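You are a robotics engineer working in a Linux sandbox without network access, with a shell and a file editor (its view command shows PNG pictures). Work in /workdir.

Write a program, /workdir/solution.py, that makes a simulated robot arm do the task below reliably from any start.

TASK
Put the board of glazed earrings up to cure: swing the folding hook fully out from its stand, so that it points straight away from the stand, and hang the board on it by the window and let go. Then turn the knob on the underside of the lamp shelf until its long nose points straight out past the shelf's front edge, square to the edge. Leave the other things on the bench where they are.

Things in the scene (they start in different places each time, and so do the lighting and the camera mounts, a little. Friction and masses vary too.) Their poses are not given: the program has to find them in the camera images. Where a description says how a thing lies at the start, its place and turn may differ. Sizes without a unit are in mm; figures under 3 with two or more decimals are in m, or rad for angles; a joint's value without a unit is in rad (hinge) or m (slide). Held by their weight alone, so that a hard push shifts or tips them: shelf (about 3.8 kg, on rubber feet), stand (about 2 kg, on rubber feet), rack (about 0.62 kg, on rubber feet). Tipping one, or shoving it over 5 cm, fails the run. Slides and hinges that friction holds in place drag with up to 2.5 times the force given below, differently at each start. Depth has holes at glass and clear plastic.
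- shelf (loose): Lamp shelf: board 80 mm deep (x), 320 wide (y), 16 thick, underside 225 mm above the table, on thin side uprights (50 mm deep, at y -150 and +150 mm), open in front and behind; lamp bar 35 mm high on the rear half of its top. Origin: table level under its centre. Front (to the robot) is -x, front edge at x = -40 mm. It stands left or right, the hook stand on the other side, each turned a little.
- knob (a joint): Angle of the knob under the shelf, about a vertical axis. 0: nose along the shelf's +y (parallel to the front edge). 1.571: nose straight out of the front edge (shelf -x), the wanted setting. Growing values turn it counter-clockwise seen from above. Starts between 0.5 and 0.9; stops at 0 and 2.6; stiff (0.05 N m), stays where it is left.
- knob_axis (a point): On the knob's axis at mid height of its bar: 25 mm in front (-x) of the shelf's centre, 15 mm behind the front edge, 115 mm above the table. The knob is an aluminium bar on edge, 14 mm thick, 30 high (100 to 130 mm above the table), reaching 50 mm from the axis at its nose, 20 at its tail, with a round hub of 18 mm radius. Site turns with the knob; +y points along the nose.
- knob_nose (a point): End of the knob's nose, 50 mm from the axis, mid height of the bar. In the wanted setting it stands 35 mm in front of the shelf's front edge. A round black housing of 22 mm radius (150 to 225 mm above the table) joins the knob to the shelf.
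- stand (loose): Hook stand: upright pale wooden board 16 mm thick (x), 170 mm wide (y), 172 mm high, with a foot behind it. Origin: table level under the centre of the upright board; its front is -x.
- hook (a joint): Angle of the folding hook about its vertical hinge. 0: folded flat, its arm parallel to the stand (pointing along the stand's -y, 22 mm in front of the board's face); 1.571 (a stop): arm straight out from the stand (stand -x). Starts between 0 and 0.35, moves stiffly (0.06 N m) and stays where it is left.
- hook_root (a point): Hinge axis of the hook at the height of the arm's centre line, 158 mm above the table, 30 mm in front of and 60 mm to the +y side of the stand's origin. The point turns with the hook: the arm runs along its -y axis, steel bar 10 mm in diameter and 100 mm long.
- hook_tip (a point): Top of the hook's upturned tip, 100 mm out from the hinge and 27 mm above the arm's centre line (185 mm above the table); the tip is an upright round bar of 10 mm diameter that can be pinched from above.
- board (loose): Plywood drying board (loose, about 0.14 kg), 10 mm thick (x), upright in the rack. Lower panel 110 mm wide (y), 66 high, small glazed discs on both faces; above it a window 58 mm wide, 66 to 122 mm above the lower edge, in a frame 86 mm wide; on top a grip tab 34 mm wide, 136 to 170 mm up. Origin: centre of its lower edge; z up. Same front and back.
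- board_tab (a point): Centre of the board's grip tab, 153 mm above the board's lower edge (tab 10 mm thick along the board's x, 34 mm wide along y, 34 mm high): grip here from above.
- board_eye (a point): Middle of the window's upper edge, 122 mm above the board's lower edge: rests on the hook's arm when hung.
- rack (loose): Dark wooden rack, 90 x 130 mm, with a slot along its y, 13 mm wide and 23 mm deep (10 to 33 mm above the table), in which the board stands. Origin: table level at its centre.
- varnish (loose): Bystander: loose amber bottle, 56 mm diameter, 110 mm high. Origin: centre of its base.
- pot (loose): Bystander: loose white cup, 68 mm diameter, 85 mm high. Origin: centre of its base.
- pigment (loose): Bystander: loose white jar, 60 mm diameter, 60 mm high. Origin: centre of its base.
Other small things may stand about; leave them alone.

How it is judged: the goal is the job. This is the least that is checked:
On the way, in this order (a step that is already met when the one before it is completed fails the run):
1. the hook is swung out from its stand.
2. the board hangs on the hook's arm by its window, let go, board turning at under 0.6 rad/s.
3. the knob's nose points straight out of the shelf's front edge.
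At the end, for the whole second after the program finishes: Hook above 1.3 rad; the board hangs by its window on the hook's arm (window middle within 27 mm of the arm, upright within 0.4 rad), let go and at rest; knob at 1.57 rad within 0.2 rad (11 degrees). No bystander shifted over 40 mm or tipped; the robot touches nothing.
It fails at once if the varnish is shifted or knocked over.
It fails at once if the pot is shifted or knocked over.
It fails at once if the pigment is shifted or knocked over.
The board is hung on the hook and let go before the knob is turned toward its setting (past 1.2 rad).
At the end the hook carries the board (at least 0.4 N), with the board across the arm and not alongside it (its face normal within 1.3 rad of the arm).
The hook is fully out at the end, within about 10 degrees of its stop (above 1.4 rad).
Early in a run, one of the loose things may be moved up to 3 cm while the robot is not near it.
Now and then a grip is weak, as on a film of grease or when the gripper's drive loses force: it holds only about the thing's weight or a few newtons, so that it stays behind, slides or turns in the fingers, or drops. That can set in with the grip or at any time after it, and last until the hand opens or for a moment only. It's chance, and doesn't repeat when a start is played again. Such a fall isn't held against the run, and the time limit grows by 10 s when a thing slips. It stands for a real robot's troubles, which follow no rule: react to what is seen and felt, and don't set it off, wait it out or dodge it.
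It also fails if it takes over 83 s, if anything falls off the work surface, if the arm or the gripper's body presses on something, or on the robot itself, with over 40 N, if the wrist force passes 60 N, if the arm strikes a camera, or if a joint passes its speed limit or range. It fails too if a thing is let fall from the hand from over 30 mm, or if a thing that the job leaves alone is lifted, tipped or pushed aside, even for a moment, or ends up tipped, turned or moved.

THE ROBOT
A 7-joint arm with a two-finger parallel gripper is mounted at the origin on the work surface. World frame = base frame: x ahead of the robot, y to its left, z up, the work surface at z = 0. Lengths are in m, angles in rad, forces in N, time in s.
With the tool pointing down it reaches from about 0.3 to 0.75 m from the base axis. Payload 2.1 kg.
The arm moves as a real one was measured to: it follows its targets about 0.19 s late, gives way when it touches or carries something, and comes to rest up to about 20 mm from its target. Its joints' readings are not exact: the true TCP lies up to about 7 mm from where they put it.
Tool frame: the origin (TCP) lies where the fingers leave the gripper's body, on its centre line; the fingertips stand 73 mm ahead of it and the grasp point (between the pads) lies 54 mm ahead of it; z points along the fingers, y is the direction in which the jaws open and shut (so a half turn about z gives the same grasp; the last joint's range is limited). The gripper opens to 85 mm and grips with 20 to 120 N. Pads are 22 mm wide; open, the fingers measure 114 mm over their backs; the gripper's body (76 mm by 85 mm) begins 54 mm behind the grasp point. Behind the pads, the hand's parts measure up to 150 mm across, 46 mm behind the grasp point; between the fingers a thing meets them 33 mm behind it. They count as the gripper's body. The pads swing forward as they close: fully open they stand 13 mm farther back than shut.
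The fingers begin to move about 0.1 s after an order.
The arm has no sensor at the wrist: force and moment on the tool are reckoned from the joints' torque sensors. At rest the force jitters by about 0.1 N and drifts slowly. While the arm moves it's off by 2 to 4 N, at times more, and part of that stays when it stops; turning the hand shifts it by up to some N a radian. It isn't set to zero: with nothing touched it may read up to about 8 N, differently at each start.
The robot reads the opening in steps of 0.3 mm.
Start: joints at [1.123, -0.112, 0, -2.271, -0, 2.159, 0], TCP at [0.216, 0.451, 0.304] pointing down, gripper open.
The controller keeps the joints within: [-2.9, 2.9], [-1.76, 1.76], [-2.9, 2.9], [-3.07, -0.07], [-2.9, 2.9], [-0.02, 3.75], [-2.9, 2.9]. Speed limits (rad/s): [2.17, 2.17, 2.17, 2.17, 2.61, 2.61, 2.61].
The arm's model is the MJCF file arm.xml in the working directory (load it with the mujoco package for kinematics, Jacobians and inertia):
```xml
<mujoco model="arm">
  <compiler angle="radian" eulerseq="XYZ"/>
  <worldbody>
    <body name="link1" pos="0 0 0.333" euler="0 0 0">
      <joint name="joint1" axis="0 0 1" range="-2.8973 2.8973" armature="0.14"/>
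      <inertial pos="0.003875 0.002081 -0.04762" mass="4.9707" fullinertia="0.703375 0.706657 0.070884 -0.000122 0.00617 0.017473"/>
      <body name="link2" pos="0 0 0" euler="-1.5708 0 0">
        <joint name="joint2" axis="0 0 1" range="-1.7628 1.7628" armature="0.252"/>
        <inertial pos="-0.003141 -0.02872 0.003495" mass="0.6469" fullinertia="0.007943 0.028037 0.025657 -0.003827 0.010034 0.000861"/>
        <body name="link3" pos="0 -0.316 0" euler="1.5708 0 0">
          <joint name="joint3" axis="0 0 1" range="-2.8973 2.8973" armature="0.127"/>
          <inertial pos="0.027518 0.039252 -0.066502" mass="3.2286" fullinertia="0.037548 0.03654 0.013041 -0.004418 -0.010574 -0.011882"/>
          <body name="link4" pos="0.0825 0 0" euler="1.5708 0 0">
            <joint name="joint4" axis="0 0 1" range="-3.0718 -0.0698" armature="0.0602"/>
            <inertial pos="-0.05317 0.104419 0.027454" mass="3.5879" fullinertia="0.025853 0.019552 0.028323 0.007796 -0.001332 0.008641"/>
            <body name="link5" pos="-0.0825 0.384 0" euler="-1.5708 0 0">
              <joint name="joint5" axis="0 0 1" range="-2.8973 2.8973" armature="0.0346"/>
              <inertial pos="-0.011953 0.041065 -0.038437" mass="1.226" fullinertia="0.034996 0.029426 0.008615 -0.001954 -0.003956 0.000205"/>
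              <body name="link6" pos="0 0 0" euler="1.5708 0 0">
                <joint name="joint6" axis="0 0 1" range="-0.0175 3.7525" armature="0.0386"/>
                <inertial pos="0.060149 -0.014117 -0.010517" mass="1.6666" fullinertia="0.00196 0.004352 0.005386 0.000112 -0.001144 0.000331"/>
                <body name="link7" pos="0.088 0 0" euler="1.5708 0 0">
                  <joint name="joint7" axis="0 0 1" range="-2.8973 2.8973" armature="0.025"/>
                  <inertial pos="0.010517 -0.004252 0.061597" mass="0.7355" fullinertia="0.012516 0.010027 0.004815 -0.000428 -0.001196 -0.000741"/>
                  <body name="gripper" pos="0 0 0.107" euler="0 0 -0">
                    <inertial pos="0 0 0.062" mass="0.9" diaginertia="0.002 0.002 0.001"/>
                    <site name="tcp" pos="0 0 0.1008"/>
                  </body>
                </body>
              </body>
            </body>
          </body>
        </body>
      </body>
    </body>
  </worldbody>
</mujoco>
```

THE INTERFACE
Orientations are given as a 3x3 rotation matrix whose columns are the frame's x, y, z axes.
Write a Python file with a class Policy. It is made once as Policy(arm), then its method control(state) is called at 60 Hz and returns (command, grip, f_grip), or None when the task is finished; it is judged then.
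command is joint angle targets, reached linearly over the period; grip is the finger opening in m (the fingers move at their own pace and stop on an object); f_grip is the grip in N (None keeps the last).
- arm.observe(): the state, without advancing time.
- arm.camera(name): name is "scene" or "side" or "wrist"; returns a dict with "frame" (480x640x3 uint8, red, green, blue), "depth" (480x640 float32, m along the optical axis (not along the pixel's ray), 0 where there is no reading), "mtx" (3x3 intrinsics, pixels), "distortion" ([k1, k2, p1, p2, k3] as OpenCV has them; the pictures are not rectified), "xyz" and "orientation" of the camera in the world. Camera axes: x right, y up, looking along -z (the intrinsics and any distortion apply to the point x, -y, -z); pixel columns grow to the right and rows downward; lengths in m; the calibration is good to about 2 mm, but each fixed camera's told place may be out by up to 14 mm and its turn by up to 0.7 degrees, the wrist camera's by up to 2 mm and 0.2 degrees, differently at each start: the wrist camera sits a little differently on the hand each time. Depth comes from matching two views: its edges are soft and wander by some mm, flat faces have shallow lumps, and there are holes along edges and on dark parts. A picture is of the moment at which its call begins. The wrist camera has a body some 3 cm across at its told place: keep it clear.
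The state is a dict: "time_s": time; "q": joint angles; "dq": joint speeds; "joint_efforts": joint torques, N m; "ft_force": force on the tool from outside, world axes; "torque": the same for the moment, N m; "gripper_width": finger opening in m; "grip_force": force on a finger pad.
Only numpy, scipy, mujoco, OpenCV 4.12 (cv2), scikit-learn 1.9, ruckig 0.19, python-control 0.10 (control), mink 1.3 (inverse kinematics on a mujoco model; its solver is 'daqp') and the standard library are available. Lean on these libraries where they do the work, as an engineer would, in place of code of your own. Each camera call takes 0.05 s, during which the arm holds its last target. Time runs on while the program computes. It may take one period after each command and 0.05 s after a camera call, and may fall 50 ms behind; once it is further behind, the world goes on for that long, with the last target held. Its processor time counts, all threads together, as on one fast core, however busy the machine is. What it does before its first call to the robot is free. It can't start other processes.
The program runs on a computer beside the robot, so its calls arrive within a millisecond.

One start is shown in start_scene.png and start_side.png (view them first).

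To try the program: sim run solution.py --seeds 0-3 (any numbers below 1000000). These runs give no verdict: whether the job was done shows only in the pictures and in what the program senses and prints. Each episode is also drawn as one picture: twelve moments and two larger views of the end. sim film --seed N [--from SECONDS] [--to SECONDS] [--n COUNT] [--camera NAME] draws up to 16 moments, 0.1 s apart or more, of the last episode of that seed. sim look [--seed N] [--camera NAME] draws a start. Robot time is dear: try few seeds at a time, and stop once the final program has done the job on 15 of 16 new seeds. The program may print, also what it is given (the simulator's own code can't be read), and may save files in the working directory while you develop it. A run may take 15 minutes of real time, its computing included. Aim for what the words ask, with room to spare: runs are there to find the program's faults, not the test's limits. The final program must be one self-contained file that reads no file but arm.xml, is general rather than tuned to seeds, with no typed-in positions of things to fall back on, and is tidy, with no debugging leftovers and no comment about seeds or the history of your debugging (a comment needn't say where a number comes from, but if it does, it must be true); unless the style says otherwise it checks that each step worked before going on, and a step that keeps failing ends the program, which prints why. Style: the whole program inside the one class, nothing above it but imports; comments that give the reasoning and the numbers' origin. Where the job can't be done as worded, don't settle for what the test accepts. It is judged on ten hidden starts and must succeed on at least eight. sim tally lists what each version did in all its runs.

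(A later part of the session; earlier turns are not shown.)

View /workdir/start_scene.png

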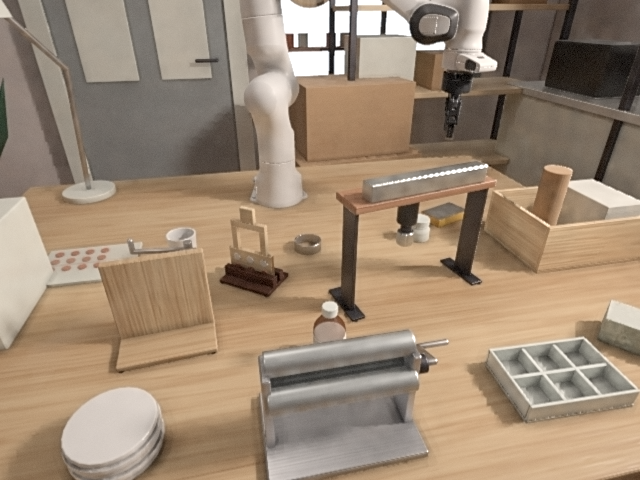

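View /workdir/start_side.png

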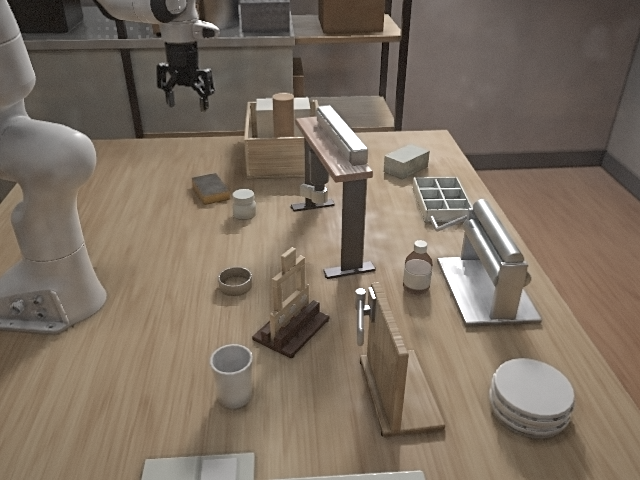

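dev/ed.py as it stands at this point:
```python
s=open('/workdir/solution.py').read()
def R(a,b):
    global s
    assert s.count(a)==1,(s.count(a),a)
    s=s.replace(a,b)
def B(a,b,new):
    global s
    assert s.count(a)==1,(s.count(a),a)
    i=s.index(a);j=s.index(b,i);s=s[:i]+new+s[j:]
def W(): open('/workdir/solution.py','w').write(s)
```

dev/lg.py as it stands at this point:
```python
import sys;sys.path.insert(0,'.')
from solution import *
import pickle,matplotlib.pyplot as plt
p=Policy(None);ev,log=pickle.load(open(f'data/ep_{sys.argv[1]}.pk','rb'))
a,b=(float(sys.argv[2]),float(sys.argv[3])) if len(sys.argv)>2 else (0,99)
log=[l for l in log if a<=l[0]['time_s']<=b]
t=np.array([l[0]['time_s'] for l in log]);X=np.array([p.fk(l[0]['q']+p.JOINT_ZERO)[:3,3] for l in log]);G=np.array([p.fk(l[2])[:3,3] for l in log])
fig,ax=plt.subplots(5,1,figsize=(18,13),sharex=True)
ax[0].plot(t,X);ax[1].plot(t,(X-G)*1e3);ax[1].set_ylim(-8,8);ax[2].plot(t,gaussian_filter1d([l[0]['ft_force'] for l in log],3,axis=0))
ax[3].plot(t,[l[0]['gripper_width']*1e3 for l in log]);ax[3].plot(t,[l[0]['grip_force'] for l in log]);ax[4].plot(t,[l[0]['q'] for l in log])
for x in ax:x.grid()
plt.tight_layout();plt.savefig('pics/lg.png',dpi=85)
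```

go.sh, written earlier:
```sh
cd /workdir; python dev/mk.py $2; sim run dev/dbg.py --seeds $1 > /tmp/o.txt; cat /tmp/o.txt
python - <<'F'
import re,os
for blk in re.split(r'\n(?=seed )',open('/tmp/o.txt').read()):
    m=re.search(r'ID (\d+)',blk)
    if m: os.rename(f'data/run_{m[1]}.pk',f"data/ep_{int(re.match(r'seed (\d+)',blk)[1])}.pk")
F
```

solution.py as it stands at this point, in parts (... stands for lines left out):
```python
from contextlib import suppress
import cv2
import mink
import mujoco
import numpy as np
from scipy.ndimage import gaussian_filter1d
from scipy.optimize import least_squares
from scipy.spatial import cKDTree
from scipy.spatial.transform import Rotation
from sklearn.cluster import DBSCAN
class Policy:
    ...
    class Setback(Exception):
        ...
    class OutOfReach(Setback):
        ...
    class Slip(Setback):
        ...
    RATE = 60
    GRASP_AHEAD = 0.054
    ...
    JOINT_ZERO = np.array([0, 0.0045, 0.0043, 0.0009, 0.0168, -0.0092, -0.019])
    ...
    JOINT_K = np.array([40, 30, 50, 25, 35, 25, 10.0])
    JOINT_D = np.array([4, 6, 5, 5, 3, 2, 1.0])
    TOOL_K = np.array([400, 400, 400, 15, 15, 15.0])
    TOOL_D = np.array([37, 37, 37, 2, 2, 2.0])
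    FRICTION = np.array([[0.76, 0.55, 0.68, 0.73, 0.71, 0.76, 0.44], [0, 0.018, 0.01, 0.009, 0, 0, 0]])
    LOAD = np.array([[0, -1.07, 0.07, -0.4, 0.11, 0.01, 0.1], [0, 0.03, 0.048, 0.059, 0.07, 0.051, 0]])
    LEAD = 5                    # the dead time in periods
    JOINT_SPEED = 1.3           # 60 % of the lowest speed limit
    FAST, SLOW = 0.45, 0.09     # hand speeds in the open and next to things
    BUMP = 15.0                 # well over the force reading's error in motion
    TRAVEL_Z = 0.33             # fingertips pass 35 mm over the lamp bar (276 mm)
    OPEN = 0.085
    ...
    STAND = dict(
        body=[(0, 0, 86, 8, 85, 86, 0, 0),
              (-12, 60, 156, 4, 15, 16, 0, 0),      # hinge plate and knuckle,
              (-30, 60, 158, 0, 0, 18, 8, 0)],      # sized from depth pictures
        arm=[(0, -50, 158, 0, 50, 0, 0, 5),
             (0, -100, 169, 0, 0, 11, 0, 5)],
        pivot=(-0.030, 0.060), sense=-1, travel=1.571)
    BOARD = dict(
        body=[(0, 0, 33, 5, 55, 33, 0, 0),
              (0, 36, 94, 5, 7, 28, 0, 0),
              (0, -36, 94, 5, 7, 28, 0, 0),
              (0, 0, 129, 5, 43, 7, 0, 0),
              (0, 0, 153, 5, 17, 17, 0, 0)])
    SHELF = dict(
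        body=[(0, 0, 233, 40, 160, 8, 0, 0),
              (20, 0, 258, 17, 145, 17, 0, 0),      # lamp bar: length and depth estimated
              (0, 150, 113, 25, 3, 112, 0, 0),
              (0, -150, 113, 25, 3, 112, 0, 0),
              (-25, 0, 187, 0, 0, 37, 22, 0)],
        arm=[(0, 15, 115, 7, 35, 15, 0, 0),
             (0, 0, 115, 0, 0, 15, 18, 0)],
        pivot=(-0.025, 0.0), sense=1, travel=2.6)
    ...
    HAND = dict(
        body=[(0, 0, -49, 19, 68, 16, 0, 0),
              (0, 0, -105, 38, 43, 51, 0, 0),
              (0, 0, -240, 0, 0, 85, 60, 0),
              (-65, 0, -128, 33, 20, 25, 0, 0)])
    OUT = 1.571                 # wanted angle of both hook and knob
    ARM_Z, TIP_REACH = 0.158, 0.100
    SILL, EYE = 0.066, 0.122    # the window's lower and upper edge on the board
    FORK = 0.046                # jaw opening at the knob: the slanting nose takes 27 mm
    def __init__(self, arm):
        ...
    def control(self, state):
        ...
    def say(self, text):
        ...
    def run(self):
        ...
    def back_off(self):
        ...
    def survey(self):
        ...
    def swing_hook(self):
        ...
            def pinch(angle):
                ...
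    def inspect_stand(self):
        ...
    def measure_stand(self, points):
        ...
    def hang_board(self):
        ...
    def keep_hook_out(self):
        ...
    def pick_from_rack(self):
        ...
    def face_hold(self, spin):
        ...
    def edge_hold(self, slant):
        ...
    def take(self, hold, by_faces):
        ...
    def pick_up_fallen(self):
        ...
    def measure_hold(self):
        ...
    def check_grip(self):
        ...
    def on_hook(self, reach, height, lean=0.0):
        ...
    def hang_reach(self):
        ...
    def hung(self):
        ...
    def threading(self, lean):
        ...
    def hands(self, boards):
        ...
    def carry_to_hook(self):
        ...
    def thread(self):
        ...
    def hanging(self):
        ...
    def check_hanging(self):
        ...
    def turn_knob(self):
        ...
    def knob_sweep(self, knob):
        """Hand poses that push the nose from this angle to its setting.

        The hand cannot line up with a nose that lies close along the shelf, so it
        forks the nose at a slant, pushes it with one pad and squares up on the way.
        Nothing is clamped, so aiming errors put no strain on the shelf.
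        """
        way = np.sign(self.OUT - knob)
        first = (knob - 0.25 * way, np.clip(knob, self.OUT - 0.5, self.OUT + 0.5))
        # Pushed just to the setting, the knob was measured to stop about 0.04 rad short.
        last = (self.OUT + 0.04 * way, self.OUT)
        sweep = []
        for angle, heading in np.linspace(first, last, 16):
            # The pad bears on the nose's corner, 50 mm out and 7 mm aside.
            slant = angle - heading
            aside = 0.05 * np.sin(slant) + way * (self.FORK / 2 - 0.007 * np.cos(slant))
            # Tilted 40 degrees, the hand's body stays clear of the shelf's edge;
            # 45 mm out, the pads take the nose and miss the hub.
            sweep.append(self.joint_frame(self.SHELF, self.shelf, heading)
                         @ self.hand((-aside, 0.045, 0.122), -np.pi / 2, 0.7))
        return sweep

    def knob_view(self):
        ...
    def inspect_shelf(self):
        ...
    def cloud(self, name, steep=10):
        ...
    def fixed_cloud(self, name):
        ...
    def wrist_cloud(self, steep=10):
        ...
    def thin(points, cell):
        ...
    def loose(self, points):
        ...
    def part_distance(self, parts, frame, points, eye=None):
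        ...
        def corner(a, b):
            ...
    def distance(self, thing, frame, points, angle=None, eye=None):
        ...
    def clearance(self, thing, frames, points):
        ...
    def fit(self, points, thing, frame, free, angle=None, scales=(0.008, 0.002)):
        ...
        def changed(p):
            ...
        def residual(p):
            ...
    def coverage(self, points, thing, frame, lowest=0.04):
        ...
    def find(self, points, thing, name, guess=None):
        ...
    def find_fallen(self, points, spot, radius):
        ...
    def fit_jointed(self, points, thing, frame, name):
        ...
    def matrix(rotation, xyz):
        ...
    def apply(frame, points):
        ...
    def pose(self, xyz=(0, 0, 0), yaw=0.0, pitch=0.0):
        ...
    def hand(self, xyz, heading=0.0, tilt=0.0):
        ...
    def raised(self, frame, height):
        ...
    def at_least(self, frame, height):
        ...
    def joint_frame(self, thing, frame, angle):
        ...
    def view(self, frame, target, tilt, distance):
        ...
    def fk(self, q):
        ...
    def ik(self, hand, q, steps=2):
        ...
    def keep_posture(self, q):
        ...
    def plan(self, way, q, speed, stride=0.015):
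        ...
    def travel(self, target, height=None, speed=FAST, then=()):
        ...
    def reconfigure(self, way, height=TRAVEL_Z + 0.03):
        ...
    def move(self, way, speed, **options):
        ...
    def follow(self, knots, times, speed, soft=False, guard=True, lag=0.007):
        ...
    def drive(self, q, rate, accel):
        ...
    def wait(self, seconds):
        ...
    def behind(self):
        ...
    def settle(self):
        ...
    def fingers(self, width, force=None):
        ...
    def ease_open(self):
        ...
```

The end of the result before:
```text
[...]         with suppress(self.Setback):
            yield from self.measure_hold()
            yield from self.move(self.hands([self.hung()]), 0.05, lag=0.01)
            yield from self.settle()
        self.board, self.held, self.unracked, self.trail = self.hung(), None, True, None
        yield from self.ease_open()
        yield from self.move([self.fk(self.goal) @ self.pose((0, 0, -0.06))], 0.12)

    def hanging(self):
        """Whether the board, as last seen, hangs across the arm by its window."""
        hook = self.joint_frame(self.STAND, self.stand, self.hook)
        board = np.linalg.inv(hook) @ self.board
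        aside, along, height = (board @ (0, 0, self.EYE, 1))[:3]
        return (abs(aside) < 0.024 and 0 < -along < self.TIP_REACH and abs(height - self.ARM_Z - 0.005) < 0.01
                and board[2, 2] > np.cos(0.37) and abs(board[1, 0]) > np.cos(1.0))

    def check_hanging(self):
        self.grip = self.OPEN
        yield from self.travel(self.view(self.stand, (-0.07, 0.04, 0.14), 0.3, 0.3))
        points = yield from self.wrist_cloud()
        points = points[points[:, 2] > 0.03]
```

```bash
cd /workdir; cat > dev/e15.py <<'E'
from ed import *
R("        # Folded right up, the elbow presses the forearm on the shoulder: stop it at -2.92.\n","        # Folded right up, the arm can press on its own shoulder. With the margin\n        # kept to all limits, this stops the elbow at -2.92 rad.\n")
R('''        reach = np.hypot(points[:, 0], points[:, 1])
        from_hand = np.linalg.norm(points[:, :2] - self.fk(self.q)[:2, 3], axis=1)
        self.bench = points = points[(points[:, 0] > 0.2) & (from_hand > 0.1) & (points[:, 2] > 0.04)
                                     & (reach < 0.9)]
        points = points[np.hypot(points[:, 0], points[:, 1]) < 0.82]
''','''        # Keep what stands in front of the robot and within its reach, less the hand.
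        reach = np.hypot(points[:, 0], points[:, 1])
        from_hand = np.linalg.norm(points[:, :2] - self.fk(self.q)[:2, 3], axis=1)
        standing = (points[:, 0] > 0.2) & (from_hand > 0.1) & (points[:, 2] > 0.04)
        self.bench = points[standing & (reach < 0.9)]
        points = points[standing & (reach < 0.82)]
''')
W()
E
python dev/e15.py; sim run solution.py --seeds 1000-1007
```

```text
seed 1000: ran (41.22 s, 0.77 s of it while the program computed)
  peaks (forces smoothed over 0.04 s; joint_speed as a share of its limit): {'wrist_N': 4.21, 'joint_speed': 0.6}
  printed:
     11.7 s  hook out at 1.56 rad
     20.1 s  threading at a lean of 0.0 rad, 44 mm to spare
     28.9 s  board hangs, hook at 1.56 rad
     39.8 s  knob at 1.59 rad
     39.8 s  done
seed 1001: ran (40.6 s, 0.65 s of it while the program computed)
  peaks (forces smoothed over 0.04 s; joint_speed as a share of its limit): {'wrist_N': 5.22, 'joint_speed': 0.5}
  printed:
     10.9 s  hook out at 1.57 rad
     19.9 s  threading at a lean of 0.0 rad, 46 mm to spare
     28.3 s  board hangs, hook at 1.57 rad
     39.2 s  knob at 1.57 rad
     39.2 s  done
seed 1002: ran (40.53 s, 0.74 s of it while the program computed)
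  peaks (forces smoothed over 0.04 s; joint_speed as a share of its limit): {'wrist_N': 3.7, 'joint_speed': 0.59}
  printed:
     12.2 s  hook out at 1.56 rad
     20.5 s  threading at a lean of 0.0 rad, 45 mm to spare
     29.2 s  board hangs, hook at 1.56 rad
     39.0 s  knob at 1.57 rad
     39.0 s  done
seed 1003: ran (47.76 s, 0.51 s of it while the program computed)
  peaks (forces smoothed over 0.04 s; joint_speed as a share of its limit): {'wrist_N': 6.28, 'joint_speed': 0.6}
  printed:
     10.4 s  hook out at 1.55 rad
     17.1 s  hang the board: the grip is weak
     26.9 s  threading at a lean of 0.0 rad, 45 mm to spare
     35.4 s  board hangs, hook at 1.57 rad
     46.4 s  knob at 1.58 rad
     46.4 s  done
seed 1004: ran (39.38 s, 0.67 s of it while the program computed)
  peaks (forces smoothed over 0.04 s; joint_speed as a share of its limit): {'wrist_N': 9.0, 'joint_speed': 0.5}
  printed:
     10.3 s  hook out at 1.56 rad
     18.2 s  threading at a lean of 0.0 rad, 34 mm to spare
     26.9 s  board hangs, hook at 1.55 rad
     38.0 s  knob at 1.58 rad
     38.0 s  done
seed 1005: ran (40.19 s, 0.62 s of it while the program computed)
  peaks (forces smoothed over 0.04 s; joint_speed as a share of its limit): {'wrist_N': 14.27, 'joint_speed': 0.6}
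  printed:
     10.6 s  hook out at 1.56 rad
     18.8 s  threading at a lean of 0.0 rad, 46 mm to spare
     27.5 s  board hangs, hook at 1.56 rad
     38.8 s  knob at 1.57 rad
     38.8 s  done
seed 1006: ran (40.43 s, 0.62 s of it while the program computed)
  peaks (forces smoothed over 0.04 s; joint_speed as a share of its limit): {'wrist_N': 4.48, 'joint_speed': 0.59}
  printed:
     11.6 s  hook out at 1.55 rad
     19.8 s  threading at a lean of 0.0 rad, 26 mm to spare
     28.5 s  board hangs, hook at 1.55 rad
     39.0 s  knob at 1.56 rad
     39.0 s  done
seed 1007: ran (38.78 s, 0.73 s of it while the program computed)
  peaks (forces smoothed over 0.04 s; joint_speed as a share of its limit): {'wrist_N': 6.58, 'joint_speed': 0.5}
  printed:
     11.2 s  hook out at 1.56 rad
     18.6 s  threading at a lean of 0.0 rad, 45 mm to spare
     27.3 s  board hangs, hook at 1.56 rad
     37.3 s  knob at 1.61 rad
     37.3 s  done
seed 1000 drawn, picture: /workdir/pics/film_72_1000.png
seed 1001 drawn, picture: /workdir/pics/film_72_1001.png
seed 1002 drawn, picture: /workdir/pics/film_72_1002.png
seed 1003 drawn, picture: /workdir/pics/film_72_1003.png
seed 1004 drawn, picture: /workdir/pics/film_72_1004.png
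seed 1005 drawn, picture: /workdir/pics/film_72_1005.png
seed 1006 drawn, picture: /workdir/pics/film_72_1006.png
seed 1007 drawn, picture: /workdir/pics/film_72_1007.png
8 run
```

```bash
cd /workdir; python - <<'E'
import cv2,numpy as np,glob
ims=[cv2.resize(cv2.imread(f)[675:],None,fx=.8,fy=.8) for f in sorted(glob.glob('pics/film_72_100*'))]
cv2.imwrite('pics/t.png',np.vstack([np.hstack(ims[i:i+2]) for i in range(0,8,2)]))
E
bash dev/go.sh 1005 | grep -v STAND; python dev/lg.py 1005
```

View /workdir/pics/t.png

View /workdir/pics/lg.png

```text
seed 1005: ran (40.23 s, 0.68 s of it while the program computed)
  peaks (forces smoothed over 0.04 s; joint_speed as a share of its limit): {'wrist_N': 14.16, 'joint_speed': 0.6}
  printed:
     10.6 s  hook out at 1.56 rad
          12.2 BOARD xyzYZ [549.1  10.6  10.2] [-0.132  0.004 -0.   ] None moved [-0.4 -0.1  0.2] cov 1.0
     18.8 s  threading at a lean of 0.0 rad, 44 mm to spare
          27.5 BOARD xyzXYZ [502.7 284.8  40.6] [-0.009  0.005  0.003] None moved [-2.7  3.2 -1. ] cov 1.0
     27.5 s  board hangs, hook at 1.57 rad
          31.4 SHELF xyzZa [ 5.988e+02 -3.126e+02 -2.000e-01] [-0.099  0.     0.   ] 0.57 moved [-0.1  0.1  0.5] cov 0.38
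          38.8 SHELF xyzZa [ 5.988e+02 -3.127e+02 -1.000e-01] [-0.1  0.   0. ] 1.535 moved [0.  0.1 0.2] cov 0.32
     38.8 s  knob at 1.57 rad
     38.8 s  done
    ID 1799224847905853184
seed 1005 drawn, picture: /workdir/pics/film_73_1005.png
1 run
```

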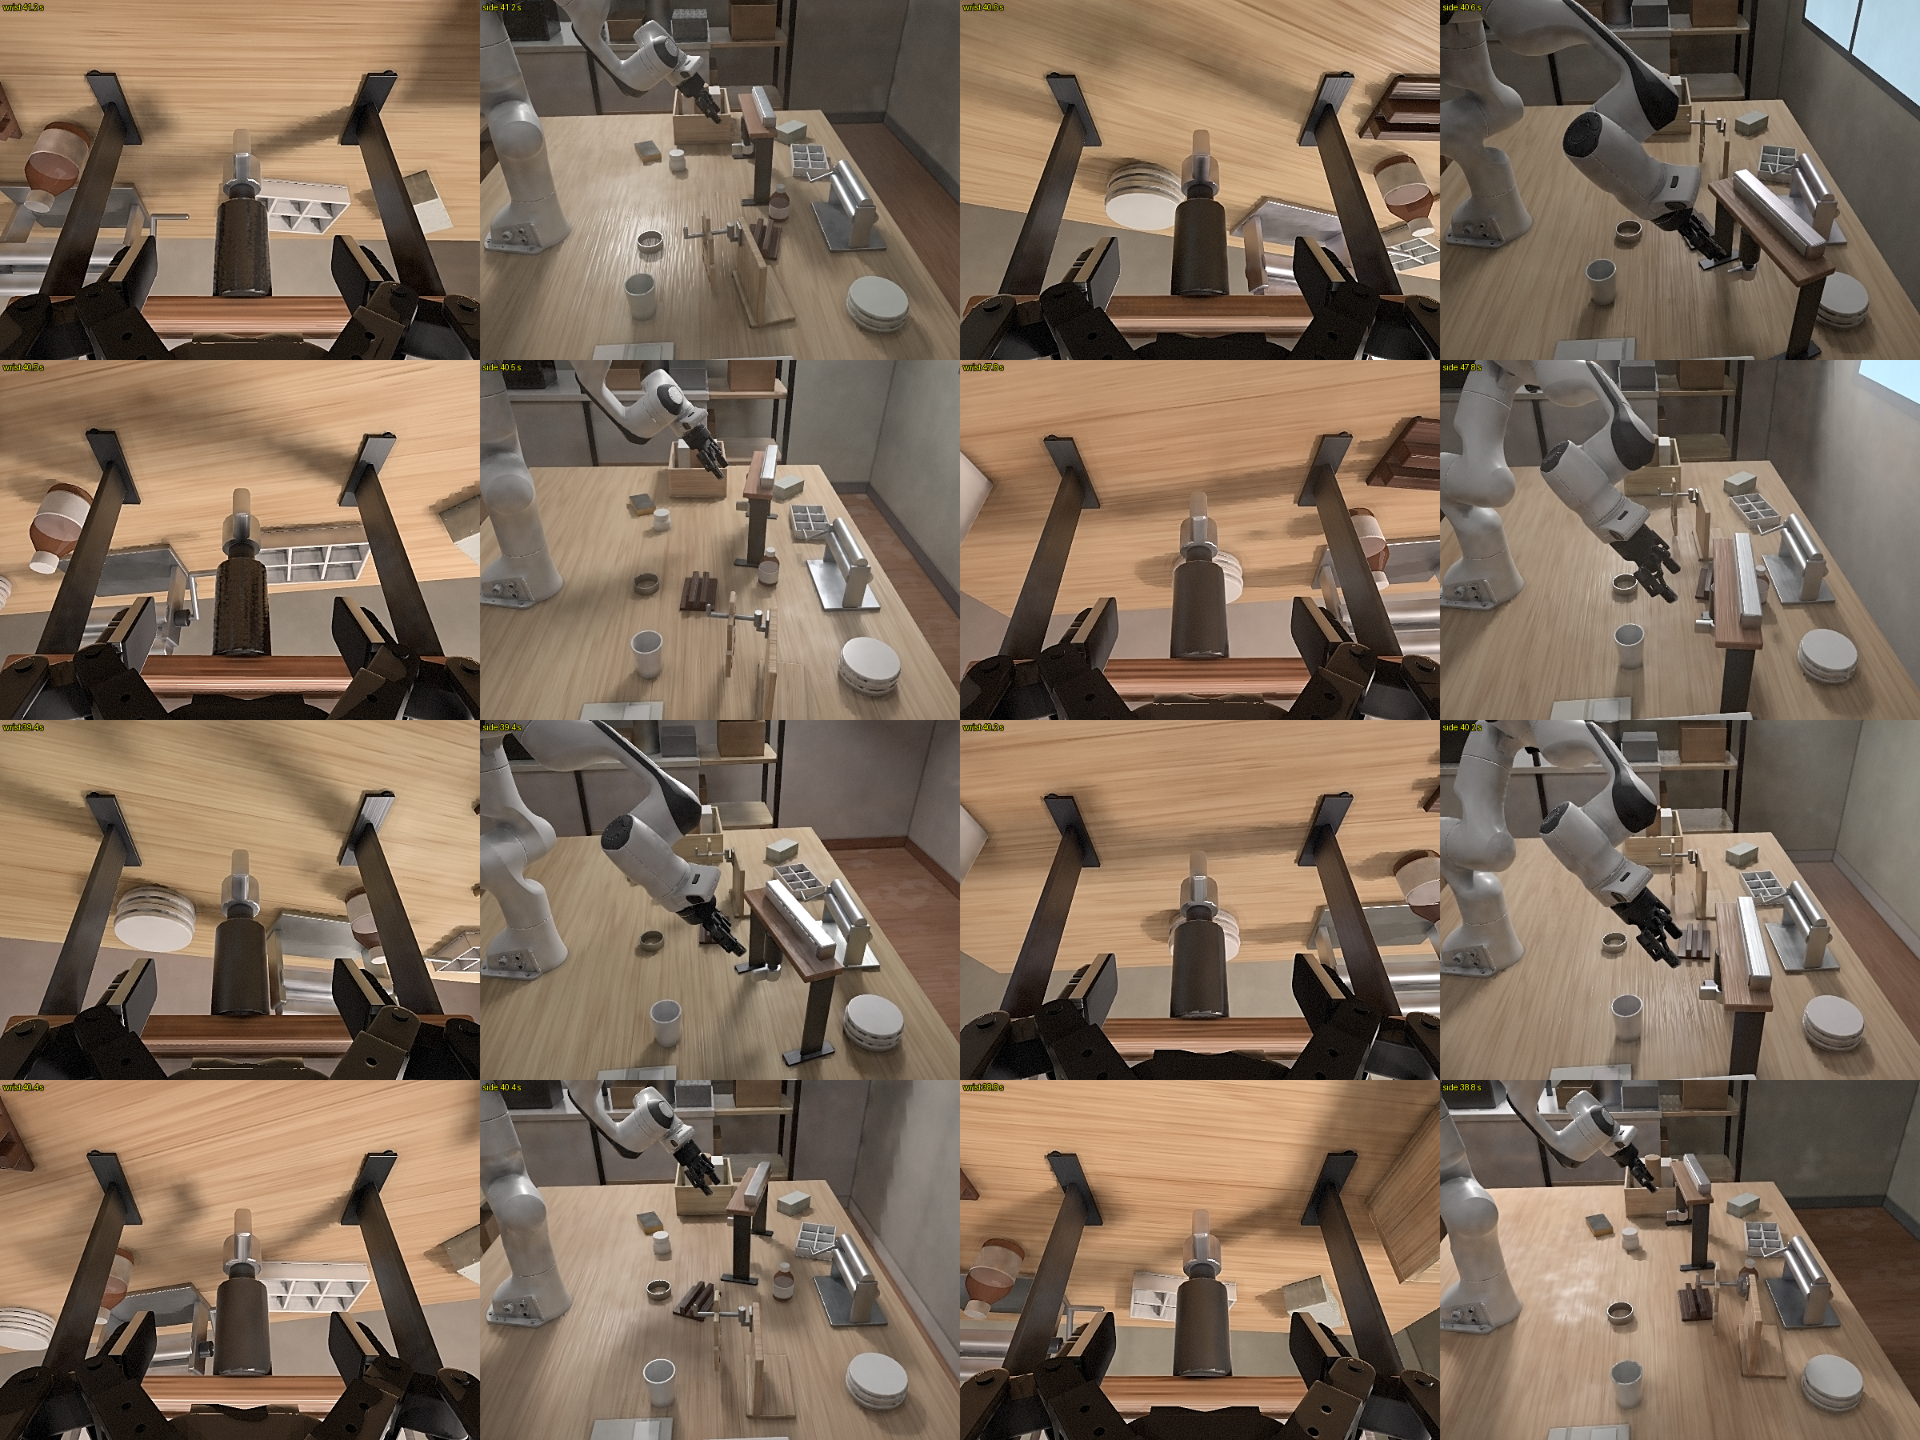

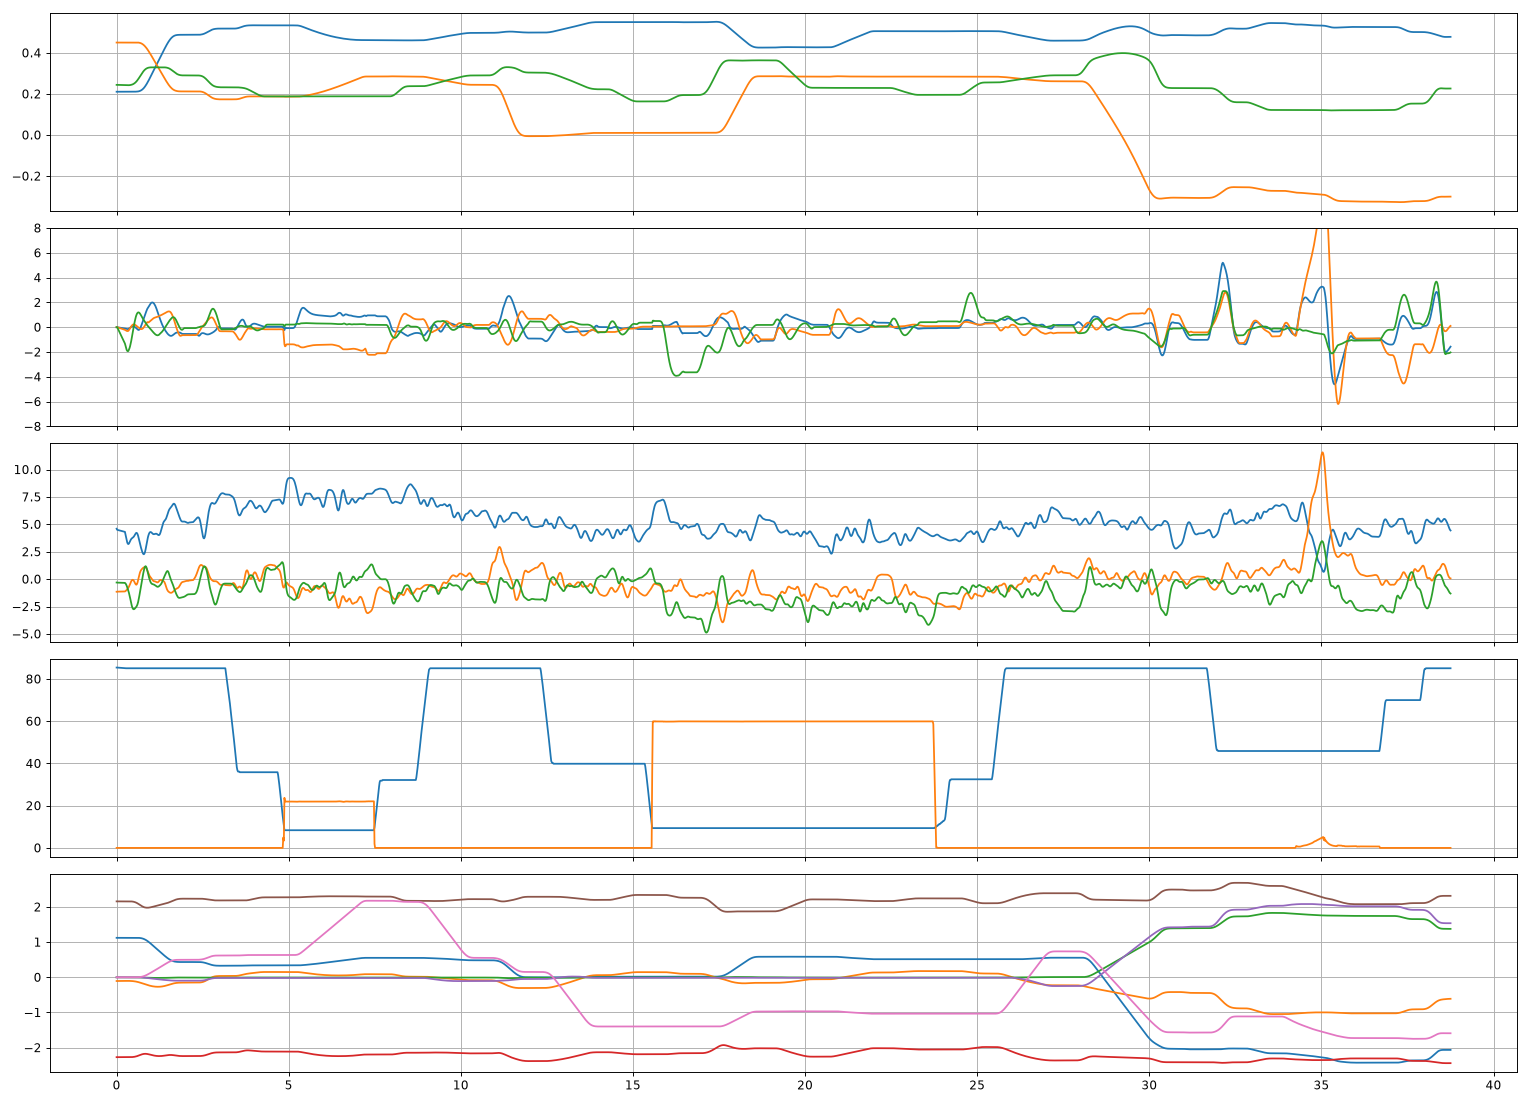

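```bash
cd /workdir; cat > dev/e16.py <<'E'
from ed import *
B('''            # Tilted 40 degrees, the hand's body''','''        return sweep''','''            # The pad draws out with that corner: made to slide on it, the corner would
            # jam. From 43 mm out the fingers miss the hub.
            corner = 0.05 * np.cos(slant) + way * 0.007 * np.sin(slant)
            out = max(corner + 0.008, 0.043)
            # Tilted 40 degrees, the hand's body stays clear of the shelf's edge.
            sweep.append(self.joint_frame(self.SHELF, self.shelf, heading)
                         @ self.hand((-aside, out, 0.122), -np.pi / 2, 0.7))
''')
W()
E
python dev/e16.py; sed -i 's/NOTHING//' dev/dry.py; bash dev/go.sh 1004,1005 | grep -v "STAND\|BOARD"; python dev/lg.py 1005 31 39
```

View /workdir/pics/lg.png

```text
seed 1004: ran (39.68 s, 0.77 s of it while the program computed)
  peaks (forces smoothed over 0.04 s; joint_speed as a share of its limit): {'wrist_N': 5.46, 'joint_speed': 0.5}
  printed:
     10.4 s  hook out at 1.57 rad
     18.2 s  threading at a lean of 0.0 rad, 34 mm to spare
     27.0 s  board hangs, hook at 1.56 rad
          30.5 SHELF xyzZa [ 628.3 -232.4    1.7] [0.237 0.    0.   ] 0.803 moved [-0.   0.1  0.1] cov 0.41
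          38.2 SHELF xyzZa [ 628.2 -232.2    1.5] [0.238 0.    0.   ] 1.613 moved [-0.1 -0.  -0.1] cov 0.42
     38.2 s  knob at 1.56 rad
     38.2 s  done
    ID 1799224912482624130
seed 1005: ran (40.43 s, 0.69 s of it while the program computed)
  peaks (forces smoothed over 0.04 s; joint_speed as a share of its limit): {'wrist_N': 4.55, 'joint_speed': 0.6}
  printed:
     10.6 s  hook out at 1.57 rad
     18.8 s  threading at a lean of 0.0 rad, 45 mm to spare
     27.5 s  board hangs, hook at 1.56 rad
          31.4 SHELF xyzZa [ 5.989e+02 -3.125e+02 -1.000e-01] [-0.098  0.     0.   ] 0.571 moved [-0.   0.1  0.6] cov 0.37
          38.9 SHELF xyzZa [ 598.8 -312.6   -0. ] [-0.098  0.     0.   ] 1.504 moved [0.  0.  0.7] cov 0.32
     38.9 s  knob at 1.56 rad
     38.9 s  done
    ID 1799224912465905166
seed 1004 drawn, picture: /workdir/pics/film_75_1004.png
seed 1005 drawn, picture: /workdir/pics/film_75_1005.png
2 run
```

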